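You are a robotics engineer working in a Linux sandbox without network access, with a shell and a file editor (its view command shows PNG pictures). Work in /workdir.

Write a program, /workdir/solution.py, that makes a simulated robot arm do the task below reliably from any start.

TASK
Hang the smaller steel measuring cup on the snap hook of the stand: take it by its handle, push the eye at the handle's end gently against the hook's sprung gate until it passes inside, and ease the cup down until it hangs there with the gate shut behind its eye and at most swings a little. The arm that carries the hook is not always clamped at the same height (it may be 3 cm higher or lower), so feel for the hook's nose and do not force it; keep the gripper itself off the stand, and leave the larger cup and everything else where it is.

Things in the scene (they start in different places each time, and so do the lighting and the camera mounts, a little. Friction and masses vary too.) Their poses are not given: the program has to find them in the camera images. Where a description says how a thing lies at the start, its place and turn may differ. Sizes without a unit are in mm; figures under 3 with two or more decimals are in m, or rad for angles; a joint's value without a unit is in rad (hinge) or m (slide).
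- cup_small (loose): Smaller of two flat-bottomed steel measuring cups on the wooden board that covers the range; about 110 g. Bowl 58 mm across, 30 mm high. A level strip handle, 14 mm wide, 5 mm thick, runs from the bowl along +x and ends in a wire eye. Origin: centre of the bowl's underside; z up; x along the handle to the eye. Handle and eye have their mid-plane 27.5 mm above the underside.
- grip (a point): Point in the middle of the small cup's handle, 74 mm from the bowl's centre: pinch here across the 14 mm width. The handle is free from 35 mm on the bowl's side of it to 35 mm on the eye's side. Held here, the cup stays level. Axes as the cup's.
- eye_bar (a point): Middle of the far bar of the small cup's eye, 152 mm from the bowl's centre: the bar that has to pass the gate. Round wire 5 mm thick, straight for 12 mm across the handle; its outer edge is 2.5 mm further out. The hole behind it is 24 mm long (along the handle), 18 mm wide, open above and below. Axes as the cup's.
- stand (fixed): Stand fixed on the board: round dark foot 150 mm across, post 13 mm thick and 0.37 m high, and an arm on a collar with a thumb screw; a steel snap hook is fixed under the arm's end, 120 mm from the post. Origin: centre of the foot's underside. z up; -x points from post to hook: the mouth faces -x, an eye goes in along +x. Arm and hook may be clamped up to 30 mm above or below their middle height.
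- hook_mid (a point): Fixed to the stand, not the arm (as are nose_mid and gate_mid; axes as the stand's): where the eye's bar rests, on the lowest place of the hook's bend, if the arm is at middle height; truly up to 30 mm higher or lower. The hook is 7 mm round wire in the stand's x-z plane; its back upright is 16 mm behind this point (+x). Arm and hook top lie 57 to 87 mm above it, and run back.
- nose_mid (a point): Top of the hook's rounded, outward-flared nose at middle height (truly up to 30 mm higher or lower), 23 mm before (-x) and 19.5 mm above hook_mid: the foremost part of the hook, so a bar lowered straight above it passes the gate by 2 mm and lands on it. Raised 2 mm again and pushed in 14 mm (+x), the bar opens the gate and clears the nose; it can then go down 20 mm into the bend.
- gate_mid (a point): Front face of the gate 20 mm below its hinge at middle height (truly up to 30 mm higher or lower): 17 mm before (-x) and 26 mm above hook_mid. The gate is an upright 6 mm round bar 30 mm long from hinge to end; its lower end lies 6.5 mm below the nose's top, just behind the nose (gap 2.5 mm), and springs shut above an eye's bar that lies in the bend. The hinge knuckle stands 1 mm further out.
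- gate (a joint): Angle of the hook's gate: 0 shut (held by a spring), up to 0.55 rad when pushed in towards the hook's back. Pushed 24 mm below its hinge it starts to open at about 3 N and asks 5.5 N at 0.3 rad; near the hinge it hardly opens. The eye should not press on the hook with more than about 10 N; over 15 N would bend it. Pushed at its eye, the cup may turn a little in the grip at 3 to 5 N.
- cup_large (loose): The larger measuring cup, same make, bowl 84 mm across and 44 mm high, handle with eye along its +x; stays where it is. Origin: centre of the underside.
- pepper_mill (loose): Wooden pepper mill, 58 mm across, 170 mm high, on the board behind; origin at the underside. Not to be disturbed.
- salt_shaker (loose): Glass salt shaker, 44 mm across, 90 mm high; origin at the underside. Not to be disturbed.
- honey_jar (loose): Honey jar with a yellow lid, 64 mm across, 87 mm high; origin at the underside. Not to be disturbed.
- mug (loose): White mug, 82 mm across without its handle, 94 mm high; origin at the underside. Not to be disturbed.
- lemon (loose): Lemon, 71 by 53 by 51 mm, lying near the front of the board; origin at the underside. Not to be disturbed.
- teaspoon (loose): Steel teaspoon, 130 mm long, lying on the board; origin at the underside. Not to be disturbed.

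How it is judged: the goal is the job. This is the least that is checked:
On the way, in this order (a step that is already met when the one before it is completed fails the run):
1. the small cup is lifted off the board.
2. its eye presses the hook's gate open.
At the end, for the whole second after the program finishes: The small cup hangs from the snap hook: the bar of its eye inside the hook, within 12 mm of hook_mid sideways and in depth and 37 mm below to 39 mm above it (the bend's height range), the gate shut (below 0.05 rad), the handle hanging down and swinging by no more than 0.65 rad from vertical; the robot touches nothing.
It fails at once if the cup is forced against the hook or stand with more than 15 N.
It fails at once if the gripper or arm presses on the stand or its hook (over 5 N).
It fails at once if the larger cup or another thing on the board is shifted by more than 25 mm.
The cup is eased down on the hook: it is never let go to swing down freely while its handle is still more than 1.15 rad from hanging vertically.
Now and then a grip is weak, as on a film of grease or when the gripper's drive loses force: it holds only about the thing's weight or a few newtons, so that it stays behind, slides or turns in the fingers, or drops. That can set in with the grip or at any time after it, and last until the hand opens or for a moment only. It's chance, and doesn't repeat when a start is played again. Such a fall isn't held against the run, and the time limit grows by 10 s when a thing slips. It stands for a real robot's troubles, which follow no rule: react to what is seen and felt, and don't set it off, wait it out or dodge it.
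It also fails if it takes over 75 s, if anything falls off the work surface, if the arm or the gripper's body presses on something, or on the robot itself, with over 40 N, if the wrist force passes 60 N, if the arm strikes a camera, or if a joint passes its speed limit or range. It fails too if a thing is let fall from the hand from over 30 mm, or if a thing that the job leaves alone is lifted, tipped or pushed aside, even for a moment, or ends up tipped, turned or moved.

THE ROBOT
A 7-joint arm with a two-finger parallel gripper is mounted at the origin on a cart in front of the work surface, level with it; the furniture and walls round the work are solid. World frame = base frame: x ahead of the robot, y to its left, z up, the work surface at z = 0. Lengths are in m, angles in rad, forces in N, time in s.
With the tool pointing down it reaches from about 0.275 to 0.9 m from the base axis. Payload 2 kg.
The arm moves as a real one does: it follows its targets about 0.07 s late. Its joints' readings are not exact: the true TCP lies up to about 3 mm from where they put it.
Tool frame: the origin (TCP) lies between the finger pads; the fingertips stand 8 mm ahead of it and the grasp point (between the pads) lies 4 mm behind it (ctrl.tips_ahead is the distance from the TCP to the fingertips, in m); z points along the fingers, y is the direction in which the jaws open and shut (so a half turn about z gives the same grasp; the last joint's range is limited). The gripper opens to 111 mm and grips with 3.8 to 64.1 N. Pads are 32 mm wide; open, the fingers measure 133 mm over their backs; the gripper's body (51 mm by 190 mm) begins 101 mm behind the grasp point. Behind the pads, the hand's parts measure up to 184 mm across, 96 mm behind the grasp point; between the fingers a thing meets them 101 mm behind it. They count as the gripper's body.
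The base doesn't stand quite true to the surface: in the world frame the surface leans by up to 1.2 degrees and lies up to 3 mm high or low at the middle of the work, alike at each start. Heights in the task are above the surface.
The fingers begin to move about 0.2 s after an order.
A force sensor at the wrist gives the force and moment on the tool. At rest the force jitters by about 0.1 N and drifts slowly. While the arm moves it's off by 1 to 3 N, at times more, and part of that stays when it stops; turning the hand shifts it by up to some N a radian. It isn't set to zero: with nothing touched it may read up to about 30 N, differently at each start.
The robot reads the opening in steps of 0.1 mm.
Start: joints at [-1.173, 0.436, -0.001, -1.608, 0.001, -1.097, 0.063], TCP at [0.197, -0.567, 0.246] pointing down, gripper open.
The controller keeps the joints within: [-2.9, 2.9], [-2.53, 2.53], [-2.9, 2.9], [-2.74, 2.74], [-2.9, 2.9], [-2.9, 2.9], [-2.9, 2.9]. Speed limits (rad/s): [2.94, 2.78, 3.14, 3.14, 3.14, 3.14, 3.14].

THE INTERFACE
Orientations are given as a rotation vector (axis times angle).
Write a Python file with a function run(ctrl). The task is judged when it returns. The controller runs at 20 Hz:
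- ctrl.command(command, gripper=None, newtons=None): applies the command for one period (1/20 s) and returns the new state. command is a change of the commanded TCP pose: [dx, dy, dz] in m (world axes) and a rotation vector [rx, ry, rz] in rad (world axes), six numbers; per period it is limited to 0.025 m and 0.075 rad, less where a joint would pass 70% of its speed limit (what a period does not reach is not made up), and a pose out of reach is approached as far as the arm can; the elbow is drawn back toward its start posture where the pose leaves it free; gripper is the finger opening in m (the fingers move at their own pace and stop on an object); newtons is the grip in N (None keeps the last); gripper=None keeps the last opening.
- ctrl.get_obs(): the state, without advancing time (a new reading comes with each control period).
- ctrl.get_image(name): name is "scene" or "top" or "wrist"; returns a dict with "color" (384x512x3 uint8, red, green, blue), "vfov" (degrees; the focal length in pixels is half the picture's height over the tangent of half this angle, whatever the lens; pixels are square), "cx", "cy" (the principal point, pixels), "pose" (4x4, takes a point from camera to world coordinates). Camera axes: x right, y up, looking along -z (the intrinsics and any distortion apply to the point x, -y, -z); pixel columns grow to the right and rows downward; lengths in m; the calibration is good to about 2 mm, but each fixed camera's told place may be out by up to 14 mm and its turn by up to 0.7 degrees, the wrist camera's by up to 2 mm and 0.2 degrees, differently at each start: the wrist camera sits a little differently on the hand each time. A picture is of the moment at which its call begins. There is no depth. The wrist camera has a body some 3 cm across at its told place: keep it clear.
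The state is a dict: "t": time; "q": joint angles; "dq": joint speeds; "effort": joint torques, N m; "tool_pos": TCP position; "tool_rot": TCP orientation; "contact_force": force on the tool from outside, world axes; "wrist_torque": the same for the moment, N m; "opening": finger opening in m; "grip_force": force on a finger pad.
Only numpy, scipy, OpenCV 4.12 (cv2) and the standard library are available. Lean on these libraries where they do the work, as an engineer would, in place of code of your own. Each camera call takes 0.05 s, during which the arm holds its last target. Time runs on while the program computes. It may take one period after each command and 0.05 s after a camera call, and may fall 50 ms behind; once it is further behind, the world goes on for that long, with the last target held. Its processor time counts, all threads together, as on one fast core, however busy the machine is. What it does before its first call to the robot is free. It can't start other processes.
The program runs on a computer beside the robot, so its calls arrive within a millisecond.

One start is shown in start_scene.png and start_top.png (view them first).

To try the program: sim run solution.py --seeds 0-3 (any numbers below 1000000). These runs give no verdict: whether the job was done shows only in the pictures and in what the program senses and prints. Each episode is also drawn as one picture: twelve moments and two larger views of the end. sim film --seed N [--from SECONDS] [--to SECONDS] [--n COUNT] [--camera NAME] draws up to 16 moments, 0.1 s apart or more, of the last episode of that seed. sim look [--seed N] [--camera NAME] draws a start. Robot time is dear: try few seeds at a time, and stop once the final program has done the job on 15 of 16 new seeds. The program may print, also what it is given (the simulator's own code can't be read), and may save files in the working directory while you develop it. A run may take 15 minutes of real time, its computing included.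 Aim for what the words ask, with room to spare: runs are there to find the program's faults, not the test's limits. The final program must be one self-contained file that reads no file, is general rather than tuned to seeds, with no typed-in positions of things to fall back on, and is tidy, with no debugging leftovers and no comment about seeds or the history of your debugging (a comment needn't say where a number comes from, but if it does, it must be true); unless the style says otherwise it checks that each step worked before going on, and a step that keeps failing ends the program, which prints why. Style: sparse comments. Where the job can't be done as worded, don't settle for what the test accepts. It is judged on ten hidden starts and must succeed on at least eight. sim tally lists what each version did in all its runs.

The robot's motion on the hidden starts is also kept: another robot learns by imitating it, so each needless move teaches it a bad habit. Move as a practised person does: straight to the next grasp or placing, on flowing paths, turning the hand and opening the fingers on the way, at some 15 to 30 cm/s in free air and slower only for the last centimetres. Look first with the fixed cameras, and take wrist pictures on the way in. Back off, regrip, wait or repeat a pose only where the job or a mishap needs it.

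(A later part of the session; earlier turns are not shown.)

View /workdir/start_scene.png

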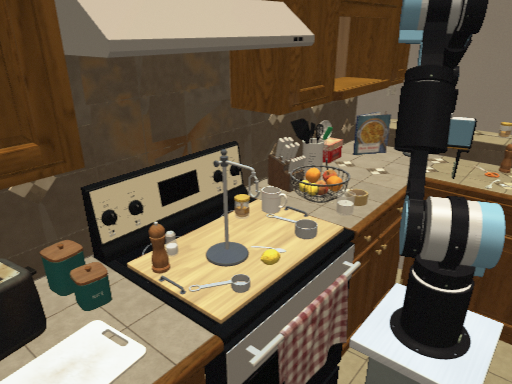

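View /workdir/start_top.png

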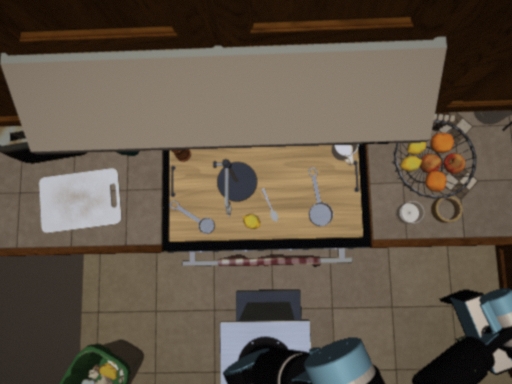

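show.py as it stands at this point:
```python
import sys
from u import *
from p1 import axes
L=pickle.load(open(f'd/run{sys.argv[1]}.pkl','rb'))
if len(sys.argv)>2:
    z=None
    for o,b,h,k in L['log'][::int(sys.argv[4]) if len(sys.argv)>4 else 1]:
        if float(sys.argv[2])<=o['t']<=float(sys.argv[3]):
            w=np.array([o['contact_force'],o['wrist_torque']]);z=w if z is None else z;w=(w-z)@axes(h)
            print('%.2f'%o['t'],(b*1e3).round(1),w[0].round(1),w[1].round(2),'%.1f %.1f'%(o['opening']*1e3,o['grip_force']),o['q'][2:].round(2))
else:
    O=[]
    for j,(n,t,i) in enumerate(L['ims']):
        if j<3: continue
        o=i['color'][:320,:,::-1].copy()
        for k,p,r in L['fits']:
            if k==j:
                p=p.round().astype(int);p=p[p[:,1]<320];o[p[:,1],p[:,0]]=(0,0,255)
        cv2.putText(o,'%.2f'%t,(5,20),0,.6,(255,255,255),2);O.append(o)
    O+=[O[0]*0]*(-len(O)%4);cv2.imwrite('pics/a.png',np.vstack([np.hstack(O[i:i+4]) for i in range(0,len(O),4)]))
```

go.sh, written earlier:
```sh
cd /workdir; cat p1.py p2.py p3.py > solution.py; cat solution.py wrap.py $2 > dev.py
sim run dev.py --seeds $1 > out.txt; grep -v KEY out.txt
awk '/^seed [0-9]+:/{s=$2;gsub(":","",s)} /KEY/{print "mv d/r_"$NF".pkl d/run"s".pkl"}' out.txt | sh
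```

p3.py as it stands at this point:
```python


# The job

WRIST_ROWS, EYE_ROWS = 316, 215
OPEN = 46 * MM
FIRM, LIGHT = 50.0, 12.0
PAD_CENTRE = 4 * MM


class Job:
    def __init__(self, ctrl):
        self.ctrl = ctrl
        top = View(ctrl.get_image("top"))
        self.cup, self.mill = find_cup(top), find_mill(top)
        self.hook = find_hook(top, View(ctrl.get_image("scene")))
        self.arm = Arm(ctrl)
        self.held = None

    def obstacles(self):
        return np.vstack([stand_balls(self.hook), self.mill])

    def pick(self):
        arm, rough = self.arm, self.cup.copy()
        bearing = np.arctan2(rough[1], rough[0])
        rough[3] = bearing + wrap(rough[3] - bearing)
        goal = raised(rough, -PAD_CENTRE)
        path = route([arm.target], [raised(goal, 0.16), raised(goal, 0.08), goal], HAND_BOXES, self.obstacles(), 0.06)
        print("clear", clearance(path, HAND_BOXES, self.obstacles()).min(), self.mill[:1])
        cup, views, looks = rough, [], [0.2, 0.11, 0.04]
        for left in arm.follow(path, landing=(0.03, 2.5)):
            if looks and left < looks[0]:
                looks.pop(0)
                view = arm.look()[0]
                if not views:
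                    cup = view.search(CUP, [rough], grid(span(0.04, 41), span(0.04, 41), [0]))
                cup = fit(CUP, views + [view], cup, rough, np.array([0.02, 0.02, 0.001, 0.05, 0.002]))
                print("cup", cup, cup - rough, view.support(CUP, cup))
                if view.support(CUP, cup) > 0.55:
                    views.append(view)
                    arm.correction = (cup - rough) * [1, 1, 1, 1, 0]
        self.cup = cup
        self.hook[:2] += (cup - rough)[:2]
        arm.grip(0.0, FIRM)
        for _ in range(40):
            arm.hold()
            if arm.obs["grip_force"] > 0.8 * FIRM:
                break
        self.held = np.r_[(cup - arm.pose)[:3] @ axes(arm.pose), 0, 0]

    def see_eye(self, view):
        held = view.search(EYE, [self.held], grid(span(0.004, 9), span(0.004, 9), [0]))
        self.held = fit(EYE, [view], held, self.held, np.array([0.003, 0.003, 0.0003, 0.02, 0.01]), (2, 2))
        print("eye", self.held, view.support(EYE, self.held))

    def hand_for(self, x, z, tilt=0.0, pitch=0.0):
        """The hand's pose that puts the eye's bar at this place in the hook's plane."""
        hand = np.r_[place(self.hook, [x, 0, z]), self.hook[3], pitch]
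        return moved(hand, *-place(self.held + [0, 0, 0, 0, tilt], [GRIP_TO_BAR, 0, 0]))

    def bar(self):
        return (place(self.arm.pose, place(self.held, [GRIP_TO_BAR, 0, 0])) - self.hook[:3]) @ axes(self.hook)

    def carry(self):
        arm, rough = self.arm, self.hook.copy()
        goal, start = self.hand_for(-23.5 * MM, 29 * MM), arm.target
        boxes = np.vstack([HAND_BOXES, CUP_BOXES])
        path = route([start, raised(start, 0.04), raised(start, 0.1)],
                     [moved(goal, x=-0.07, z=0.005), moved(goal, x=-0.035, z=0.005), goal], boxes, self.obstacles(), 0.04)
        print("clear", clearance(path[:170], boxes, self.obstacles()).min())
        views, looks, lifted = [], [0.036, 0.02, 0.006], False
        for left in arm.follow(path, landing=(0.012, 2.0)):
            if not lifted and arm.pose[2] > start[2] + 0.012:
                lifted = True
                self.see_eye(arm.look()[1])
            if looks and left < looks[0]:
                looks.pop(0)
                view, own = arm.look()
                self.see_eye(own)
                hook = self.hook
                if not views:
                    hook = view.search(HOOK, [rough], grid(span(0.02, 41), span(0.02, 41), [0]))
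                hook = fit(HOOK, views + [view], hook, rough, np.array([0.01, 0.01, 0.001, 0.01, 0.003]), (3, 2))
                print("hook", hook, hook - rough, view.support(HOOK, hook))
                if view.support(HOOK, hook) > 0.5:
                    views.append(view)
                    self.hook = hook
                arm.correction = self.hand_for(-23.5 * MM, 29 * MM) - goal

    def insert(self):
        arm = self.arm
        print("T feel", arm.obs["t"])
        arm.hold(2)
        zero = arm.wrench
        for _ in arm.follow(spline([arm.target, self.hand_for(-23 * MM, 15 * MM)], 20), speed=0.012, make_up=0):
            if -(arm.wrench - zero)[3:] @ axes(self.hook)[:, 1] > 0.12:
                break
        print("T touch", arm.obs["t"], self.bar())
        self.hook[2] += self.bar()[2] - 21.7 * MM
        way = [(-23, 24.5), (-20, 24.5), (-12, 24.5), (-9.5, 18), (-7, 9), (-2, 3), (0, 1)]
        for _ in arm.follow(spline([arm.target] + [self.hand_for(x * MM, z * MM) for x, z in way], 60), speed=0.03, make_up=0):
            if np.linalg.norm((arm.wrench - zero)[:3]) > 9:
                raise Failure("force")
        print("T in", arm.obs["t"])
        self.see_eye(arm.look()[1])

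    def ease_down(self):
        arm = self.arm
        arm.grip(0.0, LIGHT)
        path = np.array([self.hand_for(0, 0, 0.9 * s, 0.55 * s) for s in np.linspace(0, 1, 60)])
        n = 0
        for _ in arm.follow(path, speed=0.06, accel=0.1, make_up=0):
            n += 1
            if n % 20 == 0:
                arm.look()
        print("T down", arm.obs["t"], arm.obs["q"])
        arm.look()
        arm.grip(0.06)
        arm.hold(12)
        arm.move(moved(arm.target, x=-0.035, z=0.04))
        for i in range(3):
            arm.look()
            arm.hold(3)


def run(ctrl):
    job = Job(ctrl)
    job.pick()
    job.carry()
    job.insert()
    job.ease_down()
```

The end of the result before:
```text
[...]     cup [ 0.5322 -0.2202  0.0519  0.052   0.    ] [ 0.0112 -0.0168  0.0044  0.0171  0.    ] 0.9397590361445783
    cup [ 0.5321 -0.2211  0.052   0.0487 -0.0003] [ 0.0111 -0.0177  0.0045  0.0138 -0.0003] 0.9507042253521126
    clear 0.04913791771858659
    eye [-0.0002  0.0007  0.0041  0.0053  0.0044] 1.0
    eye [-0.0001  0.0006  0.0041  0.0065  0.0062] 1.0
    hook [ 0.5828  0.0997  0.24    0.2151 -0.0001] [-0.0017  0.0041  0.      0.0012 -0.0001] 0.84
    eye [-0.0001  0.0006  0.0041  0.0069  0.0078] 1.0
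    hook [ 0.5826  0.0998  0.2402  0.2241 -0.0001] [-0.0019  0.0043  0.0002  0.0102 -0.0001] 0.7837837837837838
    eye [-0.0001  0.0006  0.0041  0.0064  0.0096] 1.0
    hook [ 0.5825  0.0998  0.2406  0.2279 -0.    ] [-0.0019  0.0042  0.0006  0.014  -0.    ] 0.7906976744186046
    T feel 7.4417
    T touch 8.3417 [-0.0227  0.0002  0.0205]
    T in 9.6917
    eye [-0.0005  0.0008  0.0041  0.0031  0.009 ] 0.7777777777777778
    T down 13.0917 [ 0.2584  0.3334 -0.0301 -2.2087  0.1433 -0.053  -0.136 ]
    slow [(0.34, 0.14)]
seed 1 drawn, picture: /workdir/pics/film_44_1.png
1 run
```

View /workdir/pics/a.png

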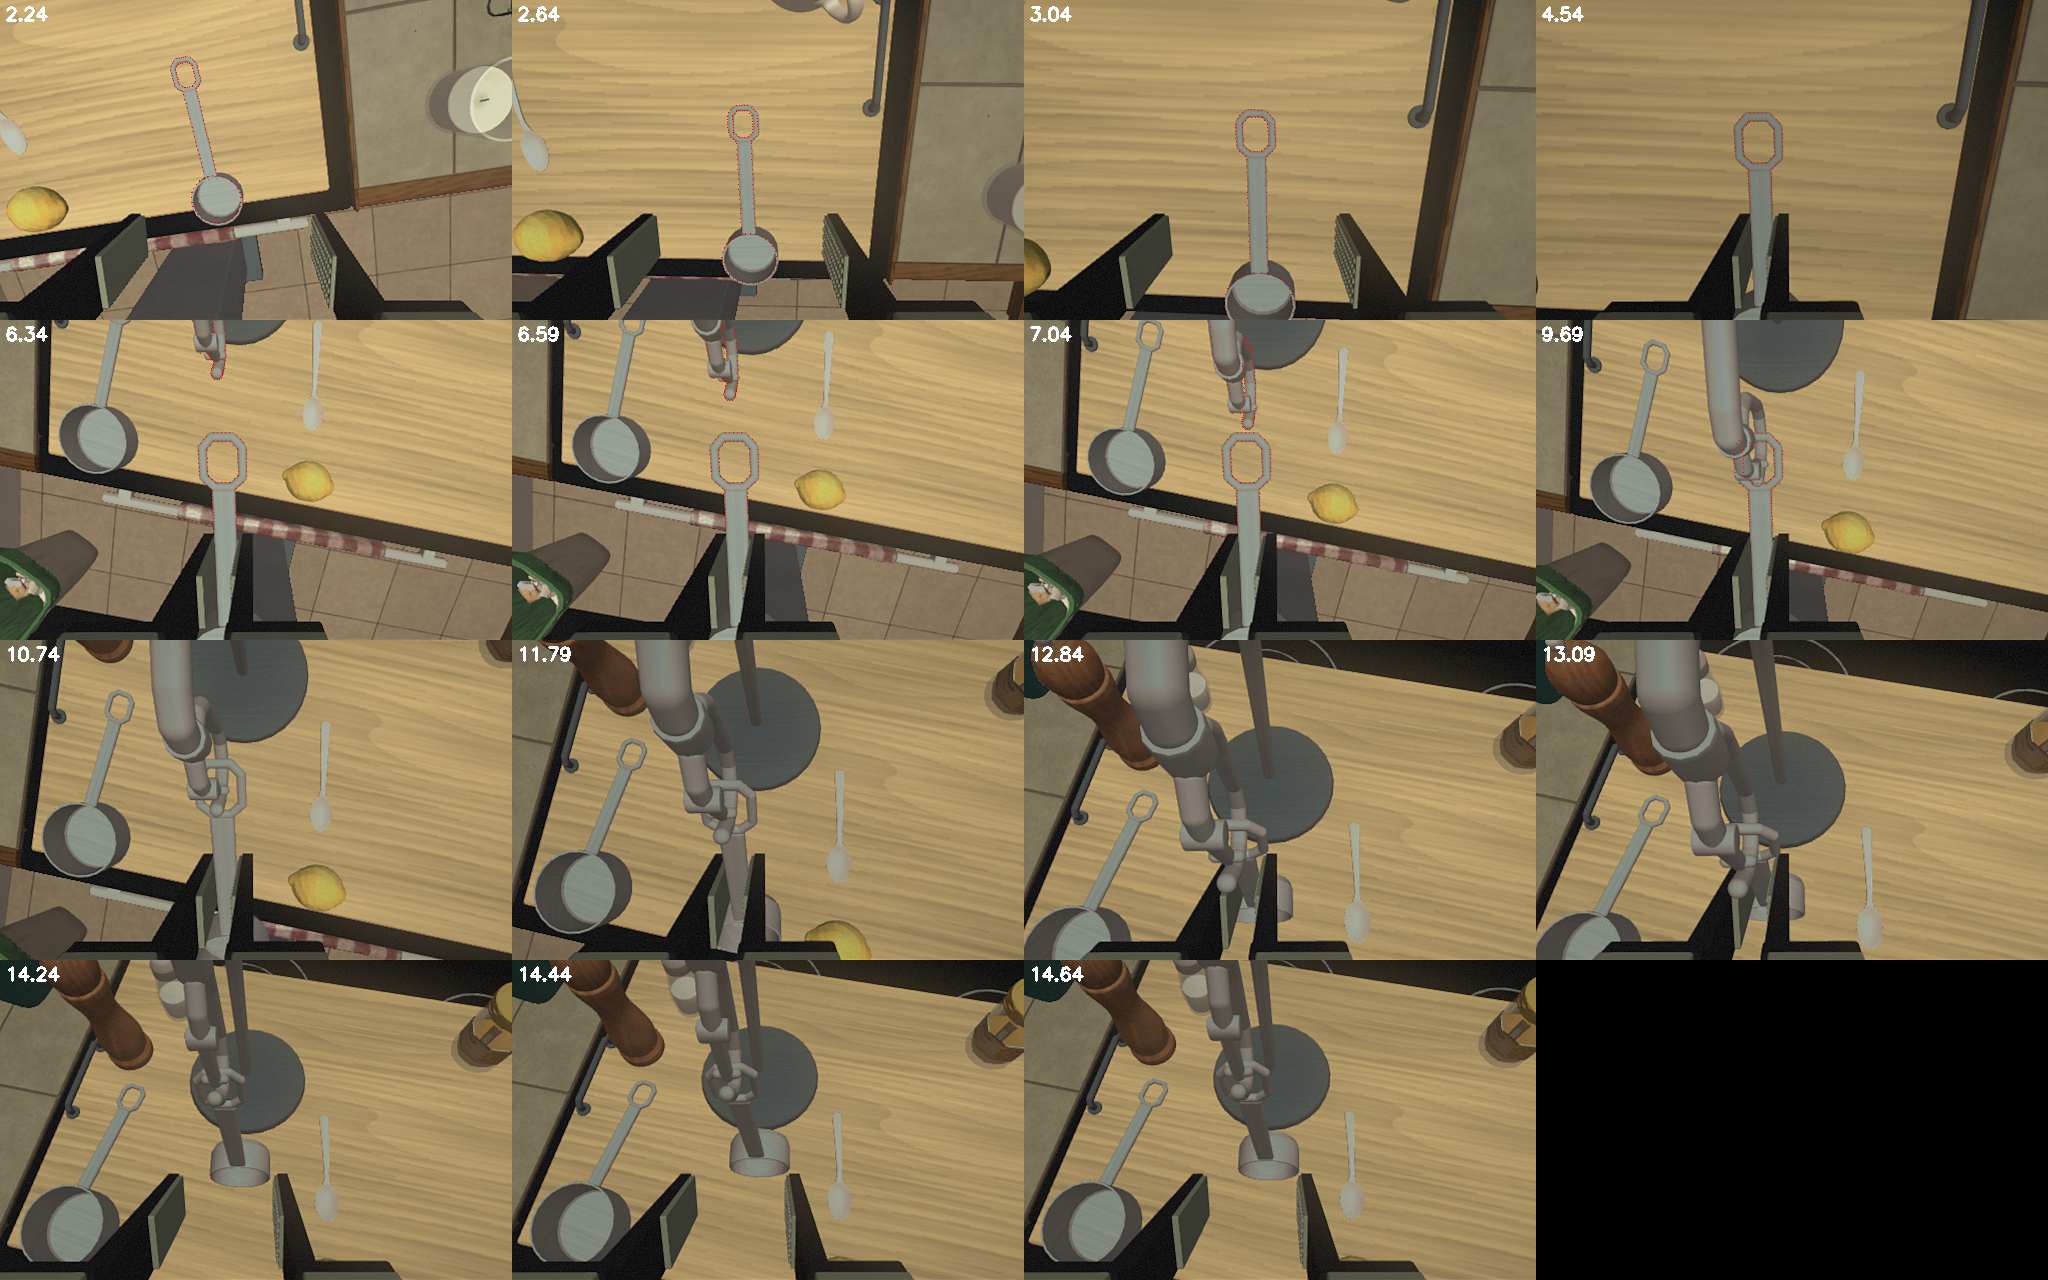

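```bash
cd /workdir; python3 show.py 1 3.3 4.7; echo; python3 show.py 1 7.4 9.8; echo;  python3 show.py 1 9.7 14 2
```

View /workdir/pics/film_44_1.png

```text
3.34 [0. 0. 0.] [0. 0. 0.] [0. 0. 0.] 111.1 0.0 [ 0.17 -1.88 -0.15 -0.68 -0.24]
3.39 [0. 0. 0.] [ 0.7 -0.5  0.2] [ 0. -0. -0.] 111.1 0.0 [ 0.16 -1.88 -0.15 -0.68 -0.24]
3.44 [0. 0. 0.] [ 0.9 -0.2  1.2] [ 0.01 -0.   -0.01] 111.1 0.0 [ 0.16 -1.88 -0.15 -0.67 -0.24]
3.49 [0. 0. 0.] [ 0.5 -0.1 -0.5] [ 0.01 -0.01 -0.  ] 111.1 0.0 [ 0.16 -1.88 -0.14 -0.67 -0.25]
3.54 [0. 0. 0.] [ 0.   0.2 -0.5] [ 0.01 -0.03 -0.  ] 111.1 0.0 [ 0.15 -1.88 -0.14 -0.66 -0.25]
3.59 [0. 0. 0.] [ 0.8  0.2 -0.7] [ 0.01 -0.03  0.  ] 111.1 0.0 [ 0.15 -1.88 -0.14 -0.66 -0.25]
3.64 [0. 0. 0.] [ 1.2  0.  -0.5] [ 0.01 -0.02 -0.  ] 111.1 0.0 [ 0.14 -1.88 -0.14 -0.65 -0.25]
3.69 [0. 0. 0.] [ 0.3  0.1 -0.1] [ 0.01 -0.01 -0.  ] 111.1 0.0 [ 0.14 -1.88 -0.13 -0.65 -0.26]
3.74 [0. 0. 0.] [0.9 0.2 0.1] [ 0.01 -0.01  0.01] 111.1 0.0 [ 0.14 -1.88 -0.13 -0.65 -0.26]
3.79 [0. 0. 0.] [0.9 0.3 0.1] [ 0.01 -0.01  0.01] 111.1 0.0 [ 0.13 -1.88 -0.13 -0.65 -0.26]
3.84 [0. 0. 0.] [0.7 0.3 0.2] [ 0.01 -0.01 -0.  ] 111.1 0.0 [ 0.13 -1.88 -0.13 -0.65 -0.26]
3.89 [0. 0. 0.] [0.6 0.1 0.3] [ 0.01 -0.01  0.  ] 111.1 0.0 [ 0.13 -1.88 -0.12 -0.65 -0.26]
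3.94 [0. 0. 0.] [0.5 0.1 0. ] [ 0.01 -0.01  0.  ] 104.9 0.0 [ 0.13 -1.88 -0.12 -0.65 -0.27]
3.99 [0. 0. 0.] [0.6 0.2 0.4] [ 0.01 -0.02 -0.  ] 93.2 0.0 [ 0.12 -1.88 -0.12 -0.65 -0.27]
4.04 [0. 0. 0.] [0.6 0.4 0.4] [ 0.01 -0.01  0.  ] 79.8 0.0 [ 0.12 -1.88 -0.12 -0.65 -0.27]
4.09 [0. 0. 0.] [0.7 0.3 0.3] [ 0.02 -0.01  0.  ] 65.6 0.0 [ 0.12 -1.87 -0.11 -0.65 -0.27]
4.14 [0. 0. 0.] [0.8 0.3 0.4] [ 0.01 -0.01  0.01] 51.2 0.0 [ 0.12 -1.87 -0.11 -0.65 -0.28]
4.19 [0. 0. 0.] [0.5 0.1 0.3] [ 0.02 -0.   -0.  ] 36.7 0.0 [ 0.11 -1.87 -0.11 -0.65 -0.28]
4.24 [0. 0. 0.] [0.7 0.3 0.3] [ 0.02 -0.   -0.01] 22.3 0.0 [ 0.11 -1.87 -0.11 -0.65 -0.28]
4.29 [0. 0. 0.] [0.6 0.2 0.1] [-0.04 -0.    0.02] 13.5 49.9 [ 0.11 -1.87 -0.1  -0.65 -0.28]
4.34 [ -41.5 -311.2 -187.9] [ 0.6  0.2 -0.5] [ 0.   -0.01 -0.  ] 13.5 49.9 [ 0.11 -1.87 -0.1  -0.65 -0.29]
4.39 [ -41.5 -311.2 -187.9] [ 0.6  0.1 -1. ] [-0.01 -0.09  0.  ] 13.5 49.9 [ 0.1  -1.87 -0.1  -0.65 -0.29]
4.44 [ -41.7 -310.9 -187.5] [ 0.4 -0.1 -1.7] [-0.   -0.09  0.01] 13.5 49.9 [ 0.1  -1.87 -0.1  -0.66 -0.29]
4.49 [ -42.4 -310.4 -186. ] [ 0.6  1.  -2. ] [ 0.   -0.07  0.  ] 13.5 49.9 [ 0.1  -1.87 -0.09 -0.67 -0.29]
4.54 [ -43.  -309.9 -182.2] [ 1.4  0.  -1.5] [ 0.   -0.08 -0.  ] 13.5 49.9 [ 0.1  -1.86 -0.09 -0.68 -0.3 ]
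4.64 [ -43.1 -308.7 -175.1] [ 2.6 -1.2 -0.8] [-0.09 -0.19  0.  ] 13.5 49.9 [ 0.1  -1.85 -0.08 -0.71 -0.3 ]
4.69 [ -40.6 -310.4 -157.2] [ 2.  -2.  -3.4] [-0.07 -0.16  0.  ] 13.5 49.9 [ 0.1  -1.85 -0.08 -0.72 -0.3 ]

7.44 [-24.7  -0.1  29.6] [0. 0. 0.] [0. 0. 0.] 13.5 49.9 [ 0.08 -1.87 -0.02 -1.05  0.03]
7.49 [-24.2  -0.   29.3] [ 0.2 -0.2 -0.3] [-0.   -0.01 -0.  ] 13.5 49.9 [ 0.08 -1.87 -0.02 -1.05  0.03]
7.54 [-23.6   0.1  29. ] [-0.  -0.1 -0.4] [-0.   -0.01  0.  ] 13.5 49.9 [ 0.08 -1.87 -0.02 -1.05  0.03]
7.59 [-23.4   0.2  28.7] [ 0.  -0.1 -0.4] [ 0.01 -0.01 -0.  ] 13.5 49.9 [ 0.07 -1.87 -0.02 -1.05  0.02]
7.64 [-23.5   0.2  28.5] [-0.3 -0.1 -0.4] [-0.01  0.02  0.  ] 13.5 49.9 [ 0.07 -1.87 -0.02 -1.05  0.02]
7.69 [-23.7   0.2  28.3] [-0.2 -0.3 -0.4] [-0.01  0.03  0.01] 13.5 49.9 [ 0.07 -1.87 -0.02 -1.05  0.02]
7.74 [-23.9   0.2  28. ] [ 0.  -0.3  0.3] [-0.01  0.   -0.01] 13.5 49.9 [ 0.06 -1.87 -0.02 -1.05  0.02]
7.79 [-23.6   0.2  27.6] [-0.2 -0.3  0.1] [0.   0.01 0.  ] 13.5 49.9 [ 0.06 -1.87 -0.02 -1.05  0.02]
7.84 [-23.3   0.2  27.2] [ 0.1  0.4 -0. ] [-0.01 -0.    0.01] 13.5 49.9 [ 0.06 -1.87 -0.01 -1.04  0.02]
7.89 [-23.    0.3  26.7] [ 0.3 -0.  -0.4] [-0.   -0.01 -0.  ] 13.5 49.9 [ 0.06 -1.87 -0.01 -1.04  0.02]
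7.94 [-22.9   0.3  26. ] [ 0.4 -0.3  0.1] [-0.   -0.    0.01] 13.5 49.9 [ 0.05 -1.87 -0.01 -1.04  0.02]
7.99 [-23.    0.3  25.3] [0.2 0.  0.2] [-0.    0.02  0.01] 13.5 49.9 [ 0.05 -1.87 -0.01 -1.04  0.02]
8.04 [-23.1   0.3  24.5] [-0.  -0.1 -0.5] [-0.  0.  0.] 13.5 49.9 [ 0.05 -1.87 -0.01 -1.04  0.02]
8.09 [-23.2   0.2  23.8] [ 0.1  0.  -0.2] [-0.    0.01  0.  ] 13.5 49.9 [ 0.05 -1.87 -0.01 -1.04  0.02]
8.14 [-23.2   0.2  23.1] [ 0.3 -0.1 -0.1] [-0.01 -0.    0.01] 13.5 49.9 [ 0.04 -1.87 -0.01 -1.04  0.02]
8.19 [-23.2   0.2  22.5] [ 0.2  0.3 -0.5] [-0.02  0.   -0.  ] 13.5 49.9 [ 0.04 -1.87 -0.01 -1.03  0.02]
8.24 [-23.2   0.2  21.9] [-0.2  0.2  0.7] [ 0.   -0.03  0.  ] 13.5 49.9 [ 0.04 -1.88 -0.01 -1.03  0.02]
8.29 [-23.2   0.2  21.3] [-0.5  0.3  2.6] [ 0.   -0.11  0.  ] 13.5 49.9 [ 0.04 -1.88 -0.01 -1.03  0.02]
8.34 [-23.    0.2  20.9] [-0.2 -0.3  3.5] [-0.   -0.21  0.01] 13.5 49.9 [ 0.04 -1.88 -0.01 -1.03  0.02]
8.39 [-22.7   0.2  21.7] [1.2 0.1 4.4] [ 0.07 -0.58  0.04] 13.5 49.9 [ 0.03 -1.88 -0.01 -1.03  0.01]
8.44 [-22.4   0.2  21.4] [ 0.5 -0.1  3.3] [-0.06 -0.43 -0.01] 13.5 49.9 [ 0.03 -1.87 -0.01 -1.03  0.01]
8.49 [-22.3   0.2  21.4] [0.9 0.2 0.9] [ 0.02 -0.25  0.01] 13.5 49.9 [ 0.03 -1.87 -0.01 -1.03  0.01]
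8.54 [-22.5   0.2  22.1] [-0.5  0.4 -0.6] [-0.    0.09  0.  ] 13.5 49.9 [ 0.03 -1.87 -0.01 -1.04  0.01]
8.59 [-22.6   0.3  23. ] [-0.3  0.3 -0.5] [-0.    0.06  0.  ] 13.5 49.9 [ 0.03 -1.87 -0.01 -1.04  0.01]
8.64 [-21.6   0.3  24. ] [-0.1  0.1 -0.1] [-0.    0.01 -0.  ] 13.5 49.9 [ 0.03 -1.86 -0.01 -1.04  0.01]
8.69 [-19.7   0.3  24.5] [-2.6 -0.1  0.1] [0.01 0.62 0.  ] 13.5 49.9 [ 0.02 -1.86 -0.01 -1.04  0.01]
8.74 [-18.6   0.3  24.2] [-3.8 -0.3 -0.2] [0.01 0.79 0.  ] 13.5 49.9 [ 0.02 -1.85 -0.01 -1.04  0.01]
8.79 [-17.8   0.2  23.5] [-3.5 -0.  -0.3] [ 0.    0.87 -0.01] 13.5 49.9 [ 0.02 -1.85 -0.01 -1.04  0.01]
8.84 [-16.4   0.2  22.8] [-3.9 -0.5  0.1] [0.01 0.92 0.  ] 13.5 49.9 [ 0.02 -1.85 -0.01 -1.04  0.01]
8.89 [-15.2   0.1  22.1] [-4.6 -0.5 -0.6] [ 0.    0.99 -0.01] 13.5 49.9 [ 0.02 -1.85 -0.   -1.04  0.01]
8.94 [-14.    0.1  21.2] [-4.7  0.1 -0.8] [ 0.01  1.   -0.  ] 13.5 49.9 [ 0.02 -1.85 -0.   -1.04  0.01]
8.99 [-12.7   0.1  20.1] [-4.4 -0.2 -0.9] [-0.    1.01 -0.  ] 13.5 49.9 [ 0.02 -1.85 -0.   -1.04  0.01]
9.04 [-11.7   0.1  18.9] [-4.2 -0.3 -1.1] [-0.    1.02 -0.02] 13.5 49.9 [ 0.01 -1.85 -0.   -1.03  0.01]
9.09 [-10.8   0.2  17.7] [-4.2 -0.2 -1.6] [-0.01  1.02 -0.01] 13.5 49.9 [ 0.01 -1.85 -0.   -1.03  0.01]
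9.14 [-9.9  0.2 16.7] [-3.7  0.1 -1.8] [-0.01  1.01 -0.  ] 13.5 49.9 [ 0.01 -1.85 -0.   -1.03  0.01]
9.19 [-9.   0.2 15.6] [-2.7 -0.3 -3.3] [-0.01  0.97 -0.01] 13.5 49.9 [ 0.01 -1.85 -0.   -1.02  0.01]
9.24 [-8.3  0.3 14.4] [0.9 0.1 0.5] [-0.   -0.05  0.  ] 13.5 49.9 [ 0.01 -1.85 -0.   -1.02  0.01]
9.29 [-7.1  0.3 13.2] [ 1.   0.5 -0.2] [-0.   -0.05  0.01] 13.5 49.9 [ 0.01 -1.85 -0.   -1.01  0.01]
9.34 [-5.5  0.3 12.2] [-0.1 -0.2 -0.3] [0. 0. 0.] 13.5 49.9 [ 0.01 -1.85 -0.   -1.01  0.01]
9.39 [-5.1  0.4 10.9] [-0.2  0.  -0.6] [-0.01  0.02  0.  ] 13.5 49.9 [ 0.01 -1.85 -0.   -1.01  0.01]
9.44 [-4.8  0.4  9.5] [-0.1  0.2  0. ] [-0.01  0.    0.01] 13.5 49.9 [ 0.   -1.85 -0.   -1.01  0.01]
9.49 [-4.4  0.3  8. ] [ 0.   0.2 -0.9] [-0.01  0.01 -0.  ] 13.5 49.9 [ 0.   -1.85 -0.   -1.01  0.01]
9.54 [-4.   0.3  6.5] [ 0.2  0.2 -0.4] [-0.01  0.01  0.02] 13.5 49.9 [ 0.   -1.85 -0.   -1.    0.01]
9.59 [-3.4  0.3  5. ] [ 0.1  0.2 -0.1] [-0.01  0.01  0.01] 13.5 49.9 [ 0.   -1.85  0.   -1.    0.01]
9.64 [-2.6  0.3  3.8] [-0.  -0.2 -0.5] [-0.01  0.01  0.01] 13.5 49.9 [ 0.   -1.84  0.   -1.    0.  ]
9.69 [-1.7  0.2  2.6] [ 0.9 -0.1 -0.3] [-0.01 -0.01 -0.  ] 13.5 49.9 [-0.   -1.84  0.   -1.    0.  ]
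9.79 [-1.1  0.1  1.5] [-0.7 -0.3  0.8] [ 0.    0.06 -0.  ] 13.9 12.0 [-0.   -1.84  0.   -1.    0.  ]

9.84 [-0.2  0.1  0.1] [0. 0. 0.] [0. 0. 0.] 13.9 12.0 [-0.   -1.84  0.   -0.99  0.  ]
9.94 [ 1.2  0.2 -0.6] [-0.1  0.3 -0.9] [-0.01 -0.05 -0.01] 13.9 12.0 [-0.01 -1.85  0.   -0.98  0.  ]
10.04 [ 0.7  0.1 -2.3] [ 0.4 -0.1 -1.2] [-0.    0.08 -0.  ] 13.9 12.0 [-0.01 -1.86  0.   -0.96  0.  ]
10.14 [ 0.4  0.2 -3.8] [ 0.6 -0.4 -1.3] [-0.01  0.01 -0.  ] 13.9 12.0 [-0.01 -1.87  0.01 -0.94  0.  ]
10.24 [ 0.5  0.3 -5.2] [ 0.3  0.  -0.9] [ 0.    0.04 -0.01] 13.9 12.0 [-0.02 -1.89  0.01 -0.91 -0.  ]
10.34 [ 0.9  0.3 -7.2] [ 0.6 -0.5 -1.4] [-0.    0.07 -0.01] 13.9 12.0 [-0.02 -1.91  0.01 -0.88 -0.  ]
10.44 [ 1.3  0.3 -9.6] [-0.1  0.1 -0.7] [ 0.    0.09 -0.  ] 13.9 12.0 [-0.03 -1.92  0.01 -0.85 -0.01]
10.54 [  2.1   0.3 -12. ] [-0.5 -0.1 -0.7] [-0.    0.03 -0.01] 13.9 12.0 [-0.03 -1.94  0.01 -0.81 -0.01]
10.64 [  3.3   0.3 -14.2] [-0.3 -0.4 -0.5] [-0.01  0.06 -0.01] 13.9 12.0 [-0.04 -1.96  0.02 -0.78 -0.01]
10.74 [  4.5   0.3 -16.4] [-0.3  0.3 -0.2] [ 0.    0.07 -0.01] 13.9 12.0 [-0.04 -1.98  0.02 -0.74 -0.01]
10.89 [  5.5   0.3 -19.4] [-0.6  0.5  0.4] [ 0.01  0.11 -0.01] 13.9 12.0 [-0.05 -1.99  0.02 -0.71 -0.01]
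10.99 [  8.    0.4 -20.5] [ 0.2 -0.2  0.8] [ 0.03 -0.03  0.  ] 13.9 12.0 [-0.05 -2.01  0.02 -0.67 -0.02]
11.09 [  9.5   0.2 -22.7] [-0.9 -0.3  0.9] [ 0.    0.05 -0.01] 13.9 12.0 [-0.06 -2.02  0.03 -0.64 -0.02]
11.19 [ 11.1   0.2 -24.5] [-1.   0.5  0.9] [ 0.01  0.16 -0.02] 13.9 12.0 [-0.06 -2.04  0.03 -0.6  -0.02]
11.29 [ 12.9   0.3 -25.9] [-1.   0.5  0.8] [ 0.02  0.24 -0.02] 13.9 12.0 [-0.06 -2.05  0.03 -0.57 -0.03]
11.39 [ 15.    0.3 -27.2] [-1.  -0.2 -0.1] [ 0.02  0.29 -0.01] 13.9 12.0 [-0.07 -2.06  0.04 -0.53 -0.03]
11.49 [ 17.1   0.3 -28.9] [-1.4 -0.1  0.1] [ 0.02  0.31 -0.02] 13.9 12.0 [-0.07 -2.08  0.04 -0.5  -0.03]
11.59 [ 19.4   0.3 -30.4] [-2.3  0.4  0.5] [ 0.01  0.35 -0.03] 13.9 12.0 [-0.07 -2.09  0.05 -0.46 -0.04]
11.69 [ 21.9   0.3 -31.8] [-2.2  0.2 -0. ] [ 0.02  0.39 -0.03] 13.9 12.0 [-0.07 -2.1   0.05 -0.43 -0.04]
11.79 [ 24.4   0.3 -33.1] [-1.4  0.3  0.6] [ 0.03  0.43 -0.03] 13.9 12.0 [-0.08 -2.11  0.06 -0.39 -0.05]
11.94 [ 27.4   0.3 -34.7] [-2.  -0.2  1.2] [ 0.05  0.5  -0.02] 13.9 12.0 [-0.08 -2.12  0.06 -0.36 -0.06]
12.04 [ 30.2   0.4 -35. ] [-1.2  0.1  1. ] [ 0.03  0.39 -0.03] 13.9 12.0 [-0.08 -2.13  0.07 -0.32 -0.06]
12.14 [ 33.    0.3 -35.9] [-1.7  0.7  0.8] [ 0.05  0.44 -0.01] 13.9 12.0 [-0.08 -2.14  0.08 -0.29 -0.07]
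12.24 [ 35.7   0.2 -36.6] [-2.4  0.7  1.5] [0.08 0.52 0.01] 13.9 12.0 [-0.08 -2.15  0.09 -0.26 -0.08]
12.34 [ 38.4   0.1 -37.1] [-2.1 -0.5  0.5] [ 0.03  0.59 -0.04] 13.9 12.0 [-0.07 -2.16  0.09 -0.22 -0.09]
12.44 [ 41.4   0.2 -37.4] [-2.4 -0.2  1. ] [ 0.04  0.6  -0.03] 13.9 12.0 [-0.07 -2.17  0.1  -0.19 -0.09]
12.54 [ 44.6   0.2 -37.4] [-3.1  0.3  1.3] [ 0.06  0.63 -0.03] 13.9 12.0 [-0.06 -2.18  0.11 -0.16 -0.1 ]
12.64 [ 47.7   0.2 -37.2] [-2.7  0.1  1.3] [ 0.06  0.65 -0.03] 13.9 12.0 [-0.05 -2.19  0.12 -0.13 -0.11]
12.74 [ 50.6   0.2 -37. ] [-3.6 -0.4  1.8] [ 0.04  0.65 -0.05] 13.9 12.0 [-0.05 -2.2   0.13 -0.1  -0.12]
12.84 [ 53.2   0.3 -36.8] [-2.6  0.3  1.2] [ 0.04  0.66 -0.04] 13.9 12.0 [-0.04 -2.2   0.13 -0.08 -0.13]
12.99 [ 55.5   0.2 -36.7] [-2.9 -0.2  1.4] [ 0.06  0.69 -0.02] 13.9 12.0 [-0.03 -2.21  0.14 -0.06 -0.13]
13.09 [ 56.5   0.1 -36.3] [-2.9  0.5  1.2] [ 0.03  0.67 -0.06] 13.9 12.0 [-0.03 -2.21  0.14 -0.05 -0.14]
13.24 [ 57.5   0.2 -36.1] [-2.9 -0.1  2.5] [ 0.05  0.51 -0.06] 13.9 12.0 [-0.03 -2.21  0.15 -0.05 -0.14]
13.34 [ 57.5   0.2 -36.2] [-2.8  0.2  2.6] [ 0.03  0.49 -0.05] 13.9 12.0 [-0.03 -2.21  0.15 -0.05 -0.14]
13.44 [ 57.4   0.3 -36.3] [-1.7  0.   0.5] [ 0.07  0.59 -0.02] 31.8 0.0 [-0.03 -2.21  0.15 -0.05 -0.14]
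13.54 [ 57.2   0.4 -36.5] [-1.6  0.3  0.5] [ 0.07  0.61 -0.02] 54.9 0.0 [-0.03 -2.21  0.15 -0.05 -0.15]
13.64 [ 57.3   0.6 -36.5] [-1.5  0.2  0.4] [ 0.07  0.61 -0.02] 59.4 0.0 [-0.03 -2.21  0.16 -0.05 -0.15]
13.74 [ 57.4   0.5 -36.4] [-1.4  0.   0.7] [ 0.07  0.61 -0.02] 59.9 0.0 [-0.03 -2.21  0.16 -0.05 -0.15]
13.84 [ 57.3   0.4 -36.4] [-0.3  0.1 -0.1] [ 0.07  0.53 -0.02] 60.0 0.0 [-0.03 -2.21  0.16 -0.05 -0.15]
13.94 [ 54.6   0.4 -36.4] [-0.3  0.7 -0.2] [ 0.07  0.53 -0.02] 60.0 0.0 [-0.03 -2.22  0.16 -0.05 -0.16]
```

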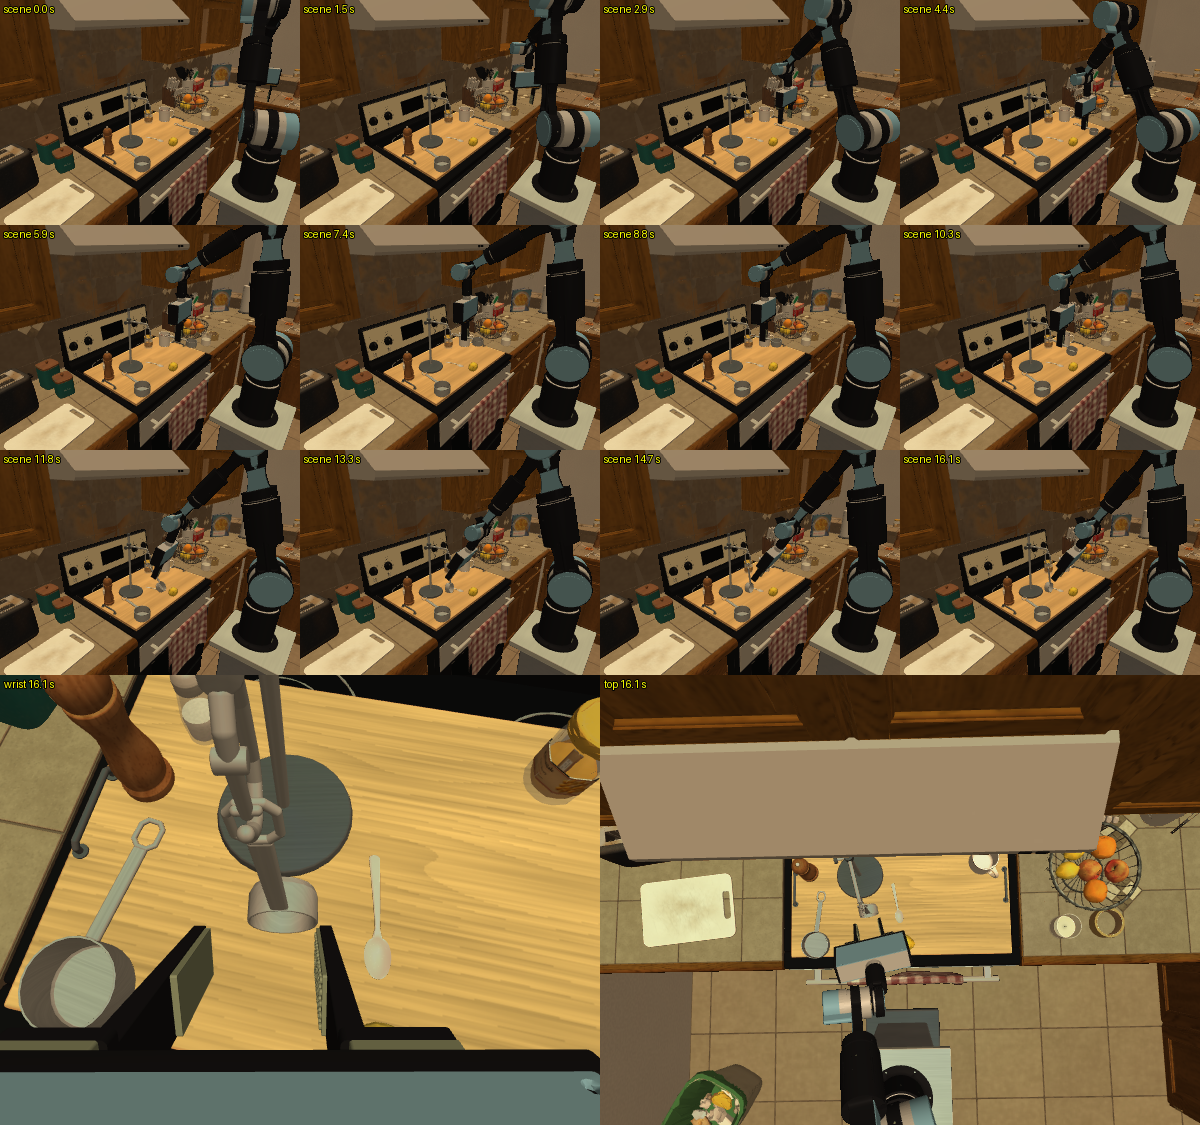

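```bash
cd /workdir; python3 - <<'E'
s=open('p3.py').read()
s=s.replace("        cup, views, looks =","        arm.grip(OPEN)\n        cup, views, looks =")
s=s.replace("        arm.grip(0.0, FIRM)\n","        arm.grip(0.0, FIRM)\n        print('T grasp',arm.obs['t'],arm.obs['q'],arm.pose-arm.target)\n")
s=s.replace("(-20, 24.5), (-12, 24.5), (-9.5, 18), (-7, 9)","(-19, 24.5), (-10.5, 24.5), (-8, 19), (-6, 9)")
s=s.replace('print("T feel", arm.obs["t"])','print("T feel", arm.obs["t"],arm.obs["q"])')
open('p3.py','w').write(s)
E
bash go.sh 3,16,19,20,24,28
```

```text
seed 3: ran (18.02 s, 0.12 s of it while the program computed)
  peaks (forces smoothed over 0.04 s; joint_speed as a share of its limit): {'wrist_N': 7.39, 'joint_speed': 0.24}
  printed:
    clear 0.05513237401605351 [[0.715 0.245 0.05  0.03 ]]
    cup [ 0.5645  0.2242  0.0468  0.7059 -0.0001] [ 0.0008  0.0166 -0.0007  0.0077 -0.0001] 0.9698795180722891
    cup [0.5649 0.2238 0.0473 0.7052 0.0002] [ 0.0012  0.0162 -0.0002  0.0071  0.0002] 0.9216867469879518
    cup [ 0.5654  0.2233  0.0472  0.7022 -0.0001] [ 0.0017  0.0158 -0.0003  0.004  -0.0001] 0.9383561643835616
    T grasp 5.0667 [ 0.2767  0.6534  0.2303 -1.8226 -0.2188 -0.692  -0.0716] [-0.0008 -0.0002  0.0002 -0.0001 -0.0016]
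    clear 0.039288891451773084
    eye [-0.0005 -0.001   0.0037 -0.0012 -0.0046] 1.0
    eye [-0.0005 -0.001   0.0036  0.0006 -0.0083] 0.9777777777777777
    hook [ 0.5027 -0.1118  0.2359  0.038   0.0001] [ 0.0011 -0.0039 -0.0001  0.0032  0.0001] 0.9047619047619048
    eye [-0.0005 -0.0009  0.0035  0.0006 -0.0111] 0.9777777777777777
    hook [ 0.5027 -0.1116  0.2359  0.0476  0.0002] [ 0.0011 -0.0038 -0.0001  0.0127  0.0002] 0.94
    eye [-0.0005 -0.001   0.0035  0.0011 -0.0136] 0.9888888888888889
    hook [ 0.5027 -0.1116  0.2361  0.0527  0.0003] [ 0.0011 -0.0037  0.0001  0.0179  0.0003] 0.8783783783783784
    T feel 9.0167 [-0.0207  0.1446 -0.1872 -1.9833  0.0317 -1.016  -0.2747]
    T touch 10.1667 [-0.0227 -0.0003  0.0175]
    T in 11.5667
    eye [-0.0004 -0.0009  0.0035  0.0007 -0.0145] 0.7444444444444445
    T down 14.9667 [-0.6123  0.1975  0.3494 -2.3532  0.9154 -0.1328 -1.2207]
    slow [(0.32, 0.12)]
seed 16: ran (17.37 s, 0.12 s of it while the program computed)
  peaks (forces smoothed over 0.04 s; joint_speed as a share of its limit): {'wrist_N': 6.09, 'joint_speed': 0.38}
  printed:
    clear 0.08755637401664228 [[0.695 0.245 0.05  0.03 ]]
    cup [ 0.5803 -0.2218  0.0484 -3.3805 -0.0005] [ 0.0161  0.0173  0.0009  0.0055 -0.0005] 0.7108433734939759
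    cup [ 0.5792 -0.2235  0.0517 -3.3804  0.0002] [0.015  0.0156 0.0042 0.0055 0.0002] 0.8674698795180723
    cup [ 0.5791 -0.2243  0.052  -3.3776  0.0002] [0.0149 0.0148 0.0045 0.0083 0.0002] 0.851063829787234
    T grasp 4.0667 [-0.1306  0.7751 -0.2792 -1.6393  0.2813 -0.7679  2.8402] [-0.0003 -0.      0.0007 -0.0002  0.001 ]
    clear 0.03802286620824117
    eye [ 0.0003 -0.0005  0.0041 -0.0017 -0.0018] 0.9888888888888889
    eye [ 0.0002 -0.0004  0.0041 -0.0038 -0.0005] 0.9888888888888889
    hook [ 0.608  -0.0309  0.2522 -0.0633 -0.0001] [-0.0016 -0.0005  0.0002 -0.006  -0.0001] 0.9038461538461539
    eye [ 0.0003 -0.0003  0.0042 -0.0051  0.0005] 1.0
    hook [ 0.6076 -0.0311  0.2525 -0.0692 -0.0002] [-0.002  -0.0007  0.0005 -0.0119 -0.0002] 0.8769230769230769
    eye [ 0.0003 -0.0003  0.0042 -0.0063  0.0004] 1.0
    hook [ 0.6074 -0.0314  0.2532 -0.0728 -0.    ] [-0.0022 -0.001   0.0012 -0.0155 -0.    ] 0.76
    T feel 9.1667 [-0.0637  0.2277  0.1132 -1.8241 -0.0285 -1.091   0.1324]
    T touch 9.5167 [-0.023   0.0001  0.0274]
    T in 10.9167
    eye [ 0.0003 -0.0003  0.0042 -0.0078  0.0003] 0.7222222222222222
    T down 14.3167 [ 0.197   0.3522 -0.1782 -2.1494 -0.002  -0.1015  0.1212]
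    slow [(0.32, 0.12)]
seed 19: ran (17.5 s, 0.1 s of it while the program computed)
  peaks (forces smoothed over 0.04 s; joint_speed as a share of its limit): {'wrist_N': 5.99, 'joint_speed': 0.37}
  printed:
    clear 0.38431372592155216 [[0.755 0.285 0.05  0.03 ]]
    cup [ 0.4441 -0.2736  0.0477 -2.6031 -0.    ] [-0.0062 -0.0104  0.0002 -0.02   -0.    ] 0.8493975903614458
    cup [ 0.4424 -0.2755  0.0498 -2.5954 -0.    ] [-0.0079 -0.0123  0.0023 -0.0123 -0.    ] 0.8855421686746988
    cup [ 0.442  -0.2761  0.0504 -2.5916  0.0002] [-0.0083 -0.0129  0.0029 -0.0085  0.0002] 0.8368794326241135
    T grasp 3.45 [-0.4044  0.6092 -0.1109 -1.953   0.1152 -0.5858  2.0002] [-0.0001 -0.      0.0001 -0.0003 -0.    ]
    clear 0.0467066601035518
    eye [0.0003 0.0002 0.0045 0.0095 0.0062] 0.9111111111111111
    eye [0.0003 0.     0.0047 0.0067 0.0134] 0.9444444444444444
    hook [ 0.5703  0.1868  0.2419 -0.1898  0.0004] [-0.0004  0.003  -0.0001 -0.0045  0.0004] 0.86
    eye [ 0.0004  0.0005  0.0048 -0.002   0.0206] 0.9777777777777777
    hook [ 0.5702  0.1867  0.2422 -0.1928  0.0006] [-0.0005  0.0029  0.0002 -0.0075  0.0006] 0.863013698630137
    eye [ 0.0005  0.0005  0.0049 -0.0044  0.0267] 0.9666666666666667
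    hook [ 0.5701  0.1865  0.2427 -0.195   0.0012] [-0.0006  0.0027  0.0007 -0.0096  0.0012] 0.8333333333333334
    T feel 8.4 [ 0.3591  0.2447  0.1583 -1.8362 -0.0435 -1.0638  0.7289]
    T touch 9.7 [-0.0231  0.0001  0.0153]
    T in 11.05
    eye [ 0.0003  0.0009  0.0049 -0.0134  0.0284] 0.7666666666666667
    T down 14.45 [ 1.0506  0.5947 -0.603  -2.089  -0.3643 -0.155   1.1434]
    slow [(0.3, 0.1)]
seed 20: ran (18.93 s, 0.13 s of it while the program computed)
  peaks (forces smoothed over 0.04 s; joint_speed as a share of its limit): {'wrist_N': 5.99, 'joint_speed': 0.4}
  printed:
    clear 0.03552185051947371 [[0.72  0.265 0.05  0.03 ]]
    cup [ 0.4993 -0.1273  0.0499  2.7652 -0.0013] [ 0.0078  0.0204  0.0024 -0.0274 -0.0013] 0.9698795180722891
    cup [ 0.4984 -0.1276  0.0522  2.7662 -0.0009] [ 0.0069  0.02    0.0047 -0.0263 -0.0009] 0.8614457831325302
    cup [ 0.4981 -0.128   0.0528  2.7658 -0.0004] [ 0.0066  0.0197  0.0053 -0.0268 -0.0004] 0.8802816901408451
    T grasp 5.4333 [-0.3991  0.5271  0.2892 -2.084  -0.2718 -0.5665 -2.6834] [-0.0004 -0.      0.0004  0.0013  0.0009]
    clear 0.03322380719784417
    eye [ 0.     -0.001   0.0038 -0.0041  0.0007] 1.0
    eye [-0.0001 -0.0012  0.0038 -0.0016  0.0008] 1.0
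    hook [ 0.6144 -0.0764  0.2519  0.0153  0.    ] [ 0.0022 -0.0038 -0.0001  0.0004  0.    ] 0.8717948717948718
    eye [-0.0001 -0.0011  0.0038 -0.0032  0.0009] 1.0
    hook [ 0.6144 -0.0764  0.252   0.0179  0.0001] [ 0.0022 -0.0038 -0.      0.0031  0.0001] 0.9574468085106383
    eye [-0.0001 -0.001   0.0038 -0.0057  0.0012] 1.0
    hook [ 0.6144 -0.0764  0.252   0.021   0.0003] [ 0.0022 -0.0039  0.      0.0062  0.0003] 0.8382352941176471
    T feel 10.0333 [ 0.0308  0.2976 -0.1349 -1.7458  0.0439 -1.101  -0.1393]
    T touch 11.0833 [-0.0227 -0.0003  0.0188]
    T in 12.4833
    eye [ 0.     -0.001   0.0038 -0.0047  0.0025] 0.7444444444444445
    T down 15.8833 [-0.1598  0.3338  0.0727 -2.1351  0.2789 -0.1349 -0.3847]
    slow [(0.33, 0.13)]
seed 24: stopped at 5.06 s: the arm or the gripper's body pressed on something with over 40 N (gripper body/arm wrist3 on clamp_arm c19) (5.06 s, 0.1 s of it while the program computed)
  peaks (forces smoothed over 0.04 s; joint_speed as a share of its limit): {'wrist_N': 41.82, 'joint_speed': 0.57}
  printed:
    clear -0.01847365848106885 [[0.705 0.275 0.05  0.03 ]]
    cup [ 0.5025  0.1622  0.0472 -2.4527  0.0001] [ 0.0119 -0.0092 -0.0003  0.0256  0.0001] 0.7228915662650602
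    cup [ 0.5026  0.1614  0.0455 -2.4525  0.001 ] [ 0.0119 -0.01   -0.002   0.0258  0.001 ] 0.9879518072289156
    slow [(0.3, 0.1)]
seed 28: ran (18.27 s, 0.12 s of it while the program computed)
  peaks (forces smoothed over 0.04 s; joint_speed as a share of its limit): {'wrist_N': 6.04, 'joint_speed': 0.29}
  printed:
    clear 0.02729283794946291 [[0.75  0.285 0.05  0.03 ]]
    cup [0.6189 0.1707 0.0463 1.0195 0.0004] [ 0.0067 -0.0101 -0.0012  0.0072  0.0004] 0.9819277108433735
    cup [0.6187 0.1701 0.0458 1.0186 0.0002] [ 0.0065 -0.0107 -0.0017  0.0063  0.0002] 0.8614457831325302
    cup [0.6184 0.1694 0.045  1.0178 0.0002] [ 0.0062 -0.0114 -0.0025  0.0055  0.0002] 0.9366197183098591
    T grasp 5.725 [ 0.1829  0.7011  0.2118 -1.7244 -0.2024 -0.7394 -0.5208] [-0.0008 -0.0004 -0.0002 -0.0005 -0.0014]
    clear 0.031306969727881655
    eye [-0.0009 -0.0001  0.0037 -0.0006 -0.0021] 1.0
    eye [-0.0009  0.0001  0.0037 -0.0031 -0.0042] 1.0
    hook [ 0.5938  0.0734  0.224  -0.2159 -0.0001] [ 0.0021 -0.002   0.     -0.0018 -0.0001] 0.95
    eye [-0.0009  0.      0.0036 -0.0023 -0.0056] 1.0
    hook [ 0.5937  0.0733  0.2243 -0.2173  0.0001] [ 0.002  -0.0021  0.0003 -0.0033  0.0001] 0.734375
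    eye [-0.0009 -0.      0.0036 -0.0015 -0.0068] 1.0
    hook [ 0.5936  0.0732  0.2247 -0.2172  0.0005] [ 0.0019 -0.0022  0.0007 -0.0032  0.0005] 0.7763157894736842
    T feel 9.525 [ 0.3853  0.3031 -0.1507 -1.8123  0.052  -1.0299  0.4317]
    T touch 10.425 [-0.0228 -0.0001  0.0204]
    T in 11.825
    eye [-0.001  -0.      0.0036 -0.0019 -0.0082] 0.7444444444444445
    T down 15.225 [ 0.7847  0.5674 -0.5537 -2.1285 -0.1435 -0.0487  0.7322]
    slow [(0.33, 0.12)]
seed 3 drawn, picture: /workdir/pics/film_50_3.png
seed 16 drawn, picture: /workdir/pics/film_50_16.png
seed 19 drawn, picture: /workdir/pics/film_50_19.png
seed 20 drawn, picture: /workdir/pics/film_50_20.png
seed 24 drawn, picture: /workdir/pics/film_50_24.png
seed 28 drawn, picture: /workdir/pics/film_50_28.png
6 run
```

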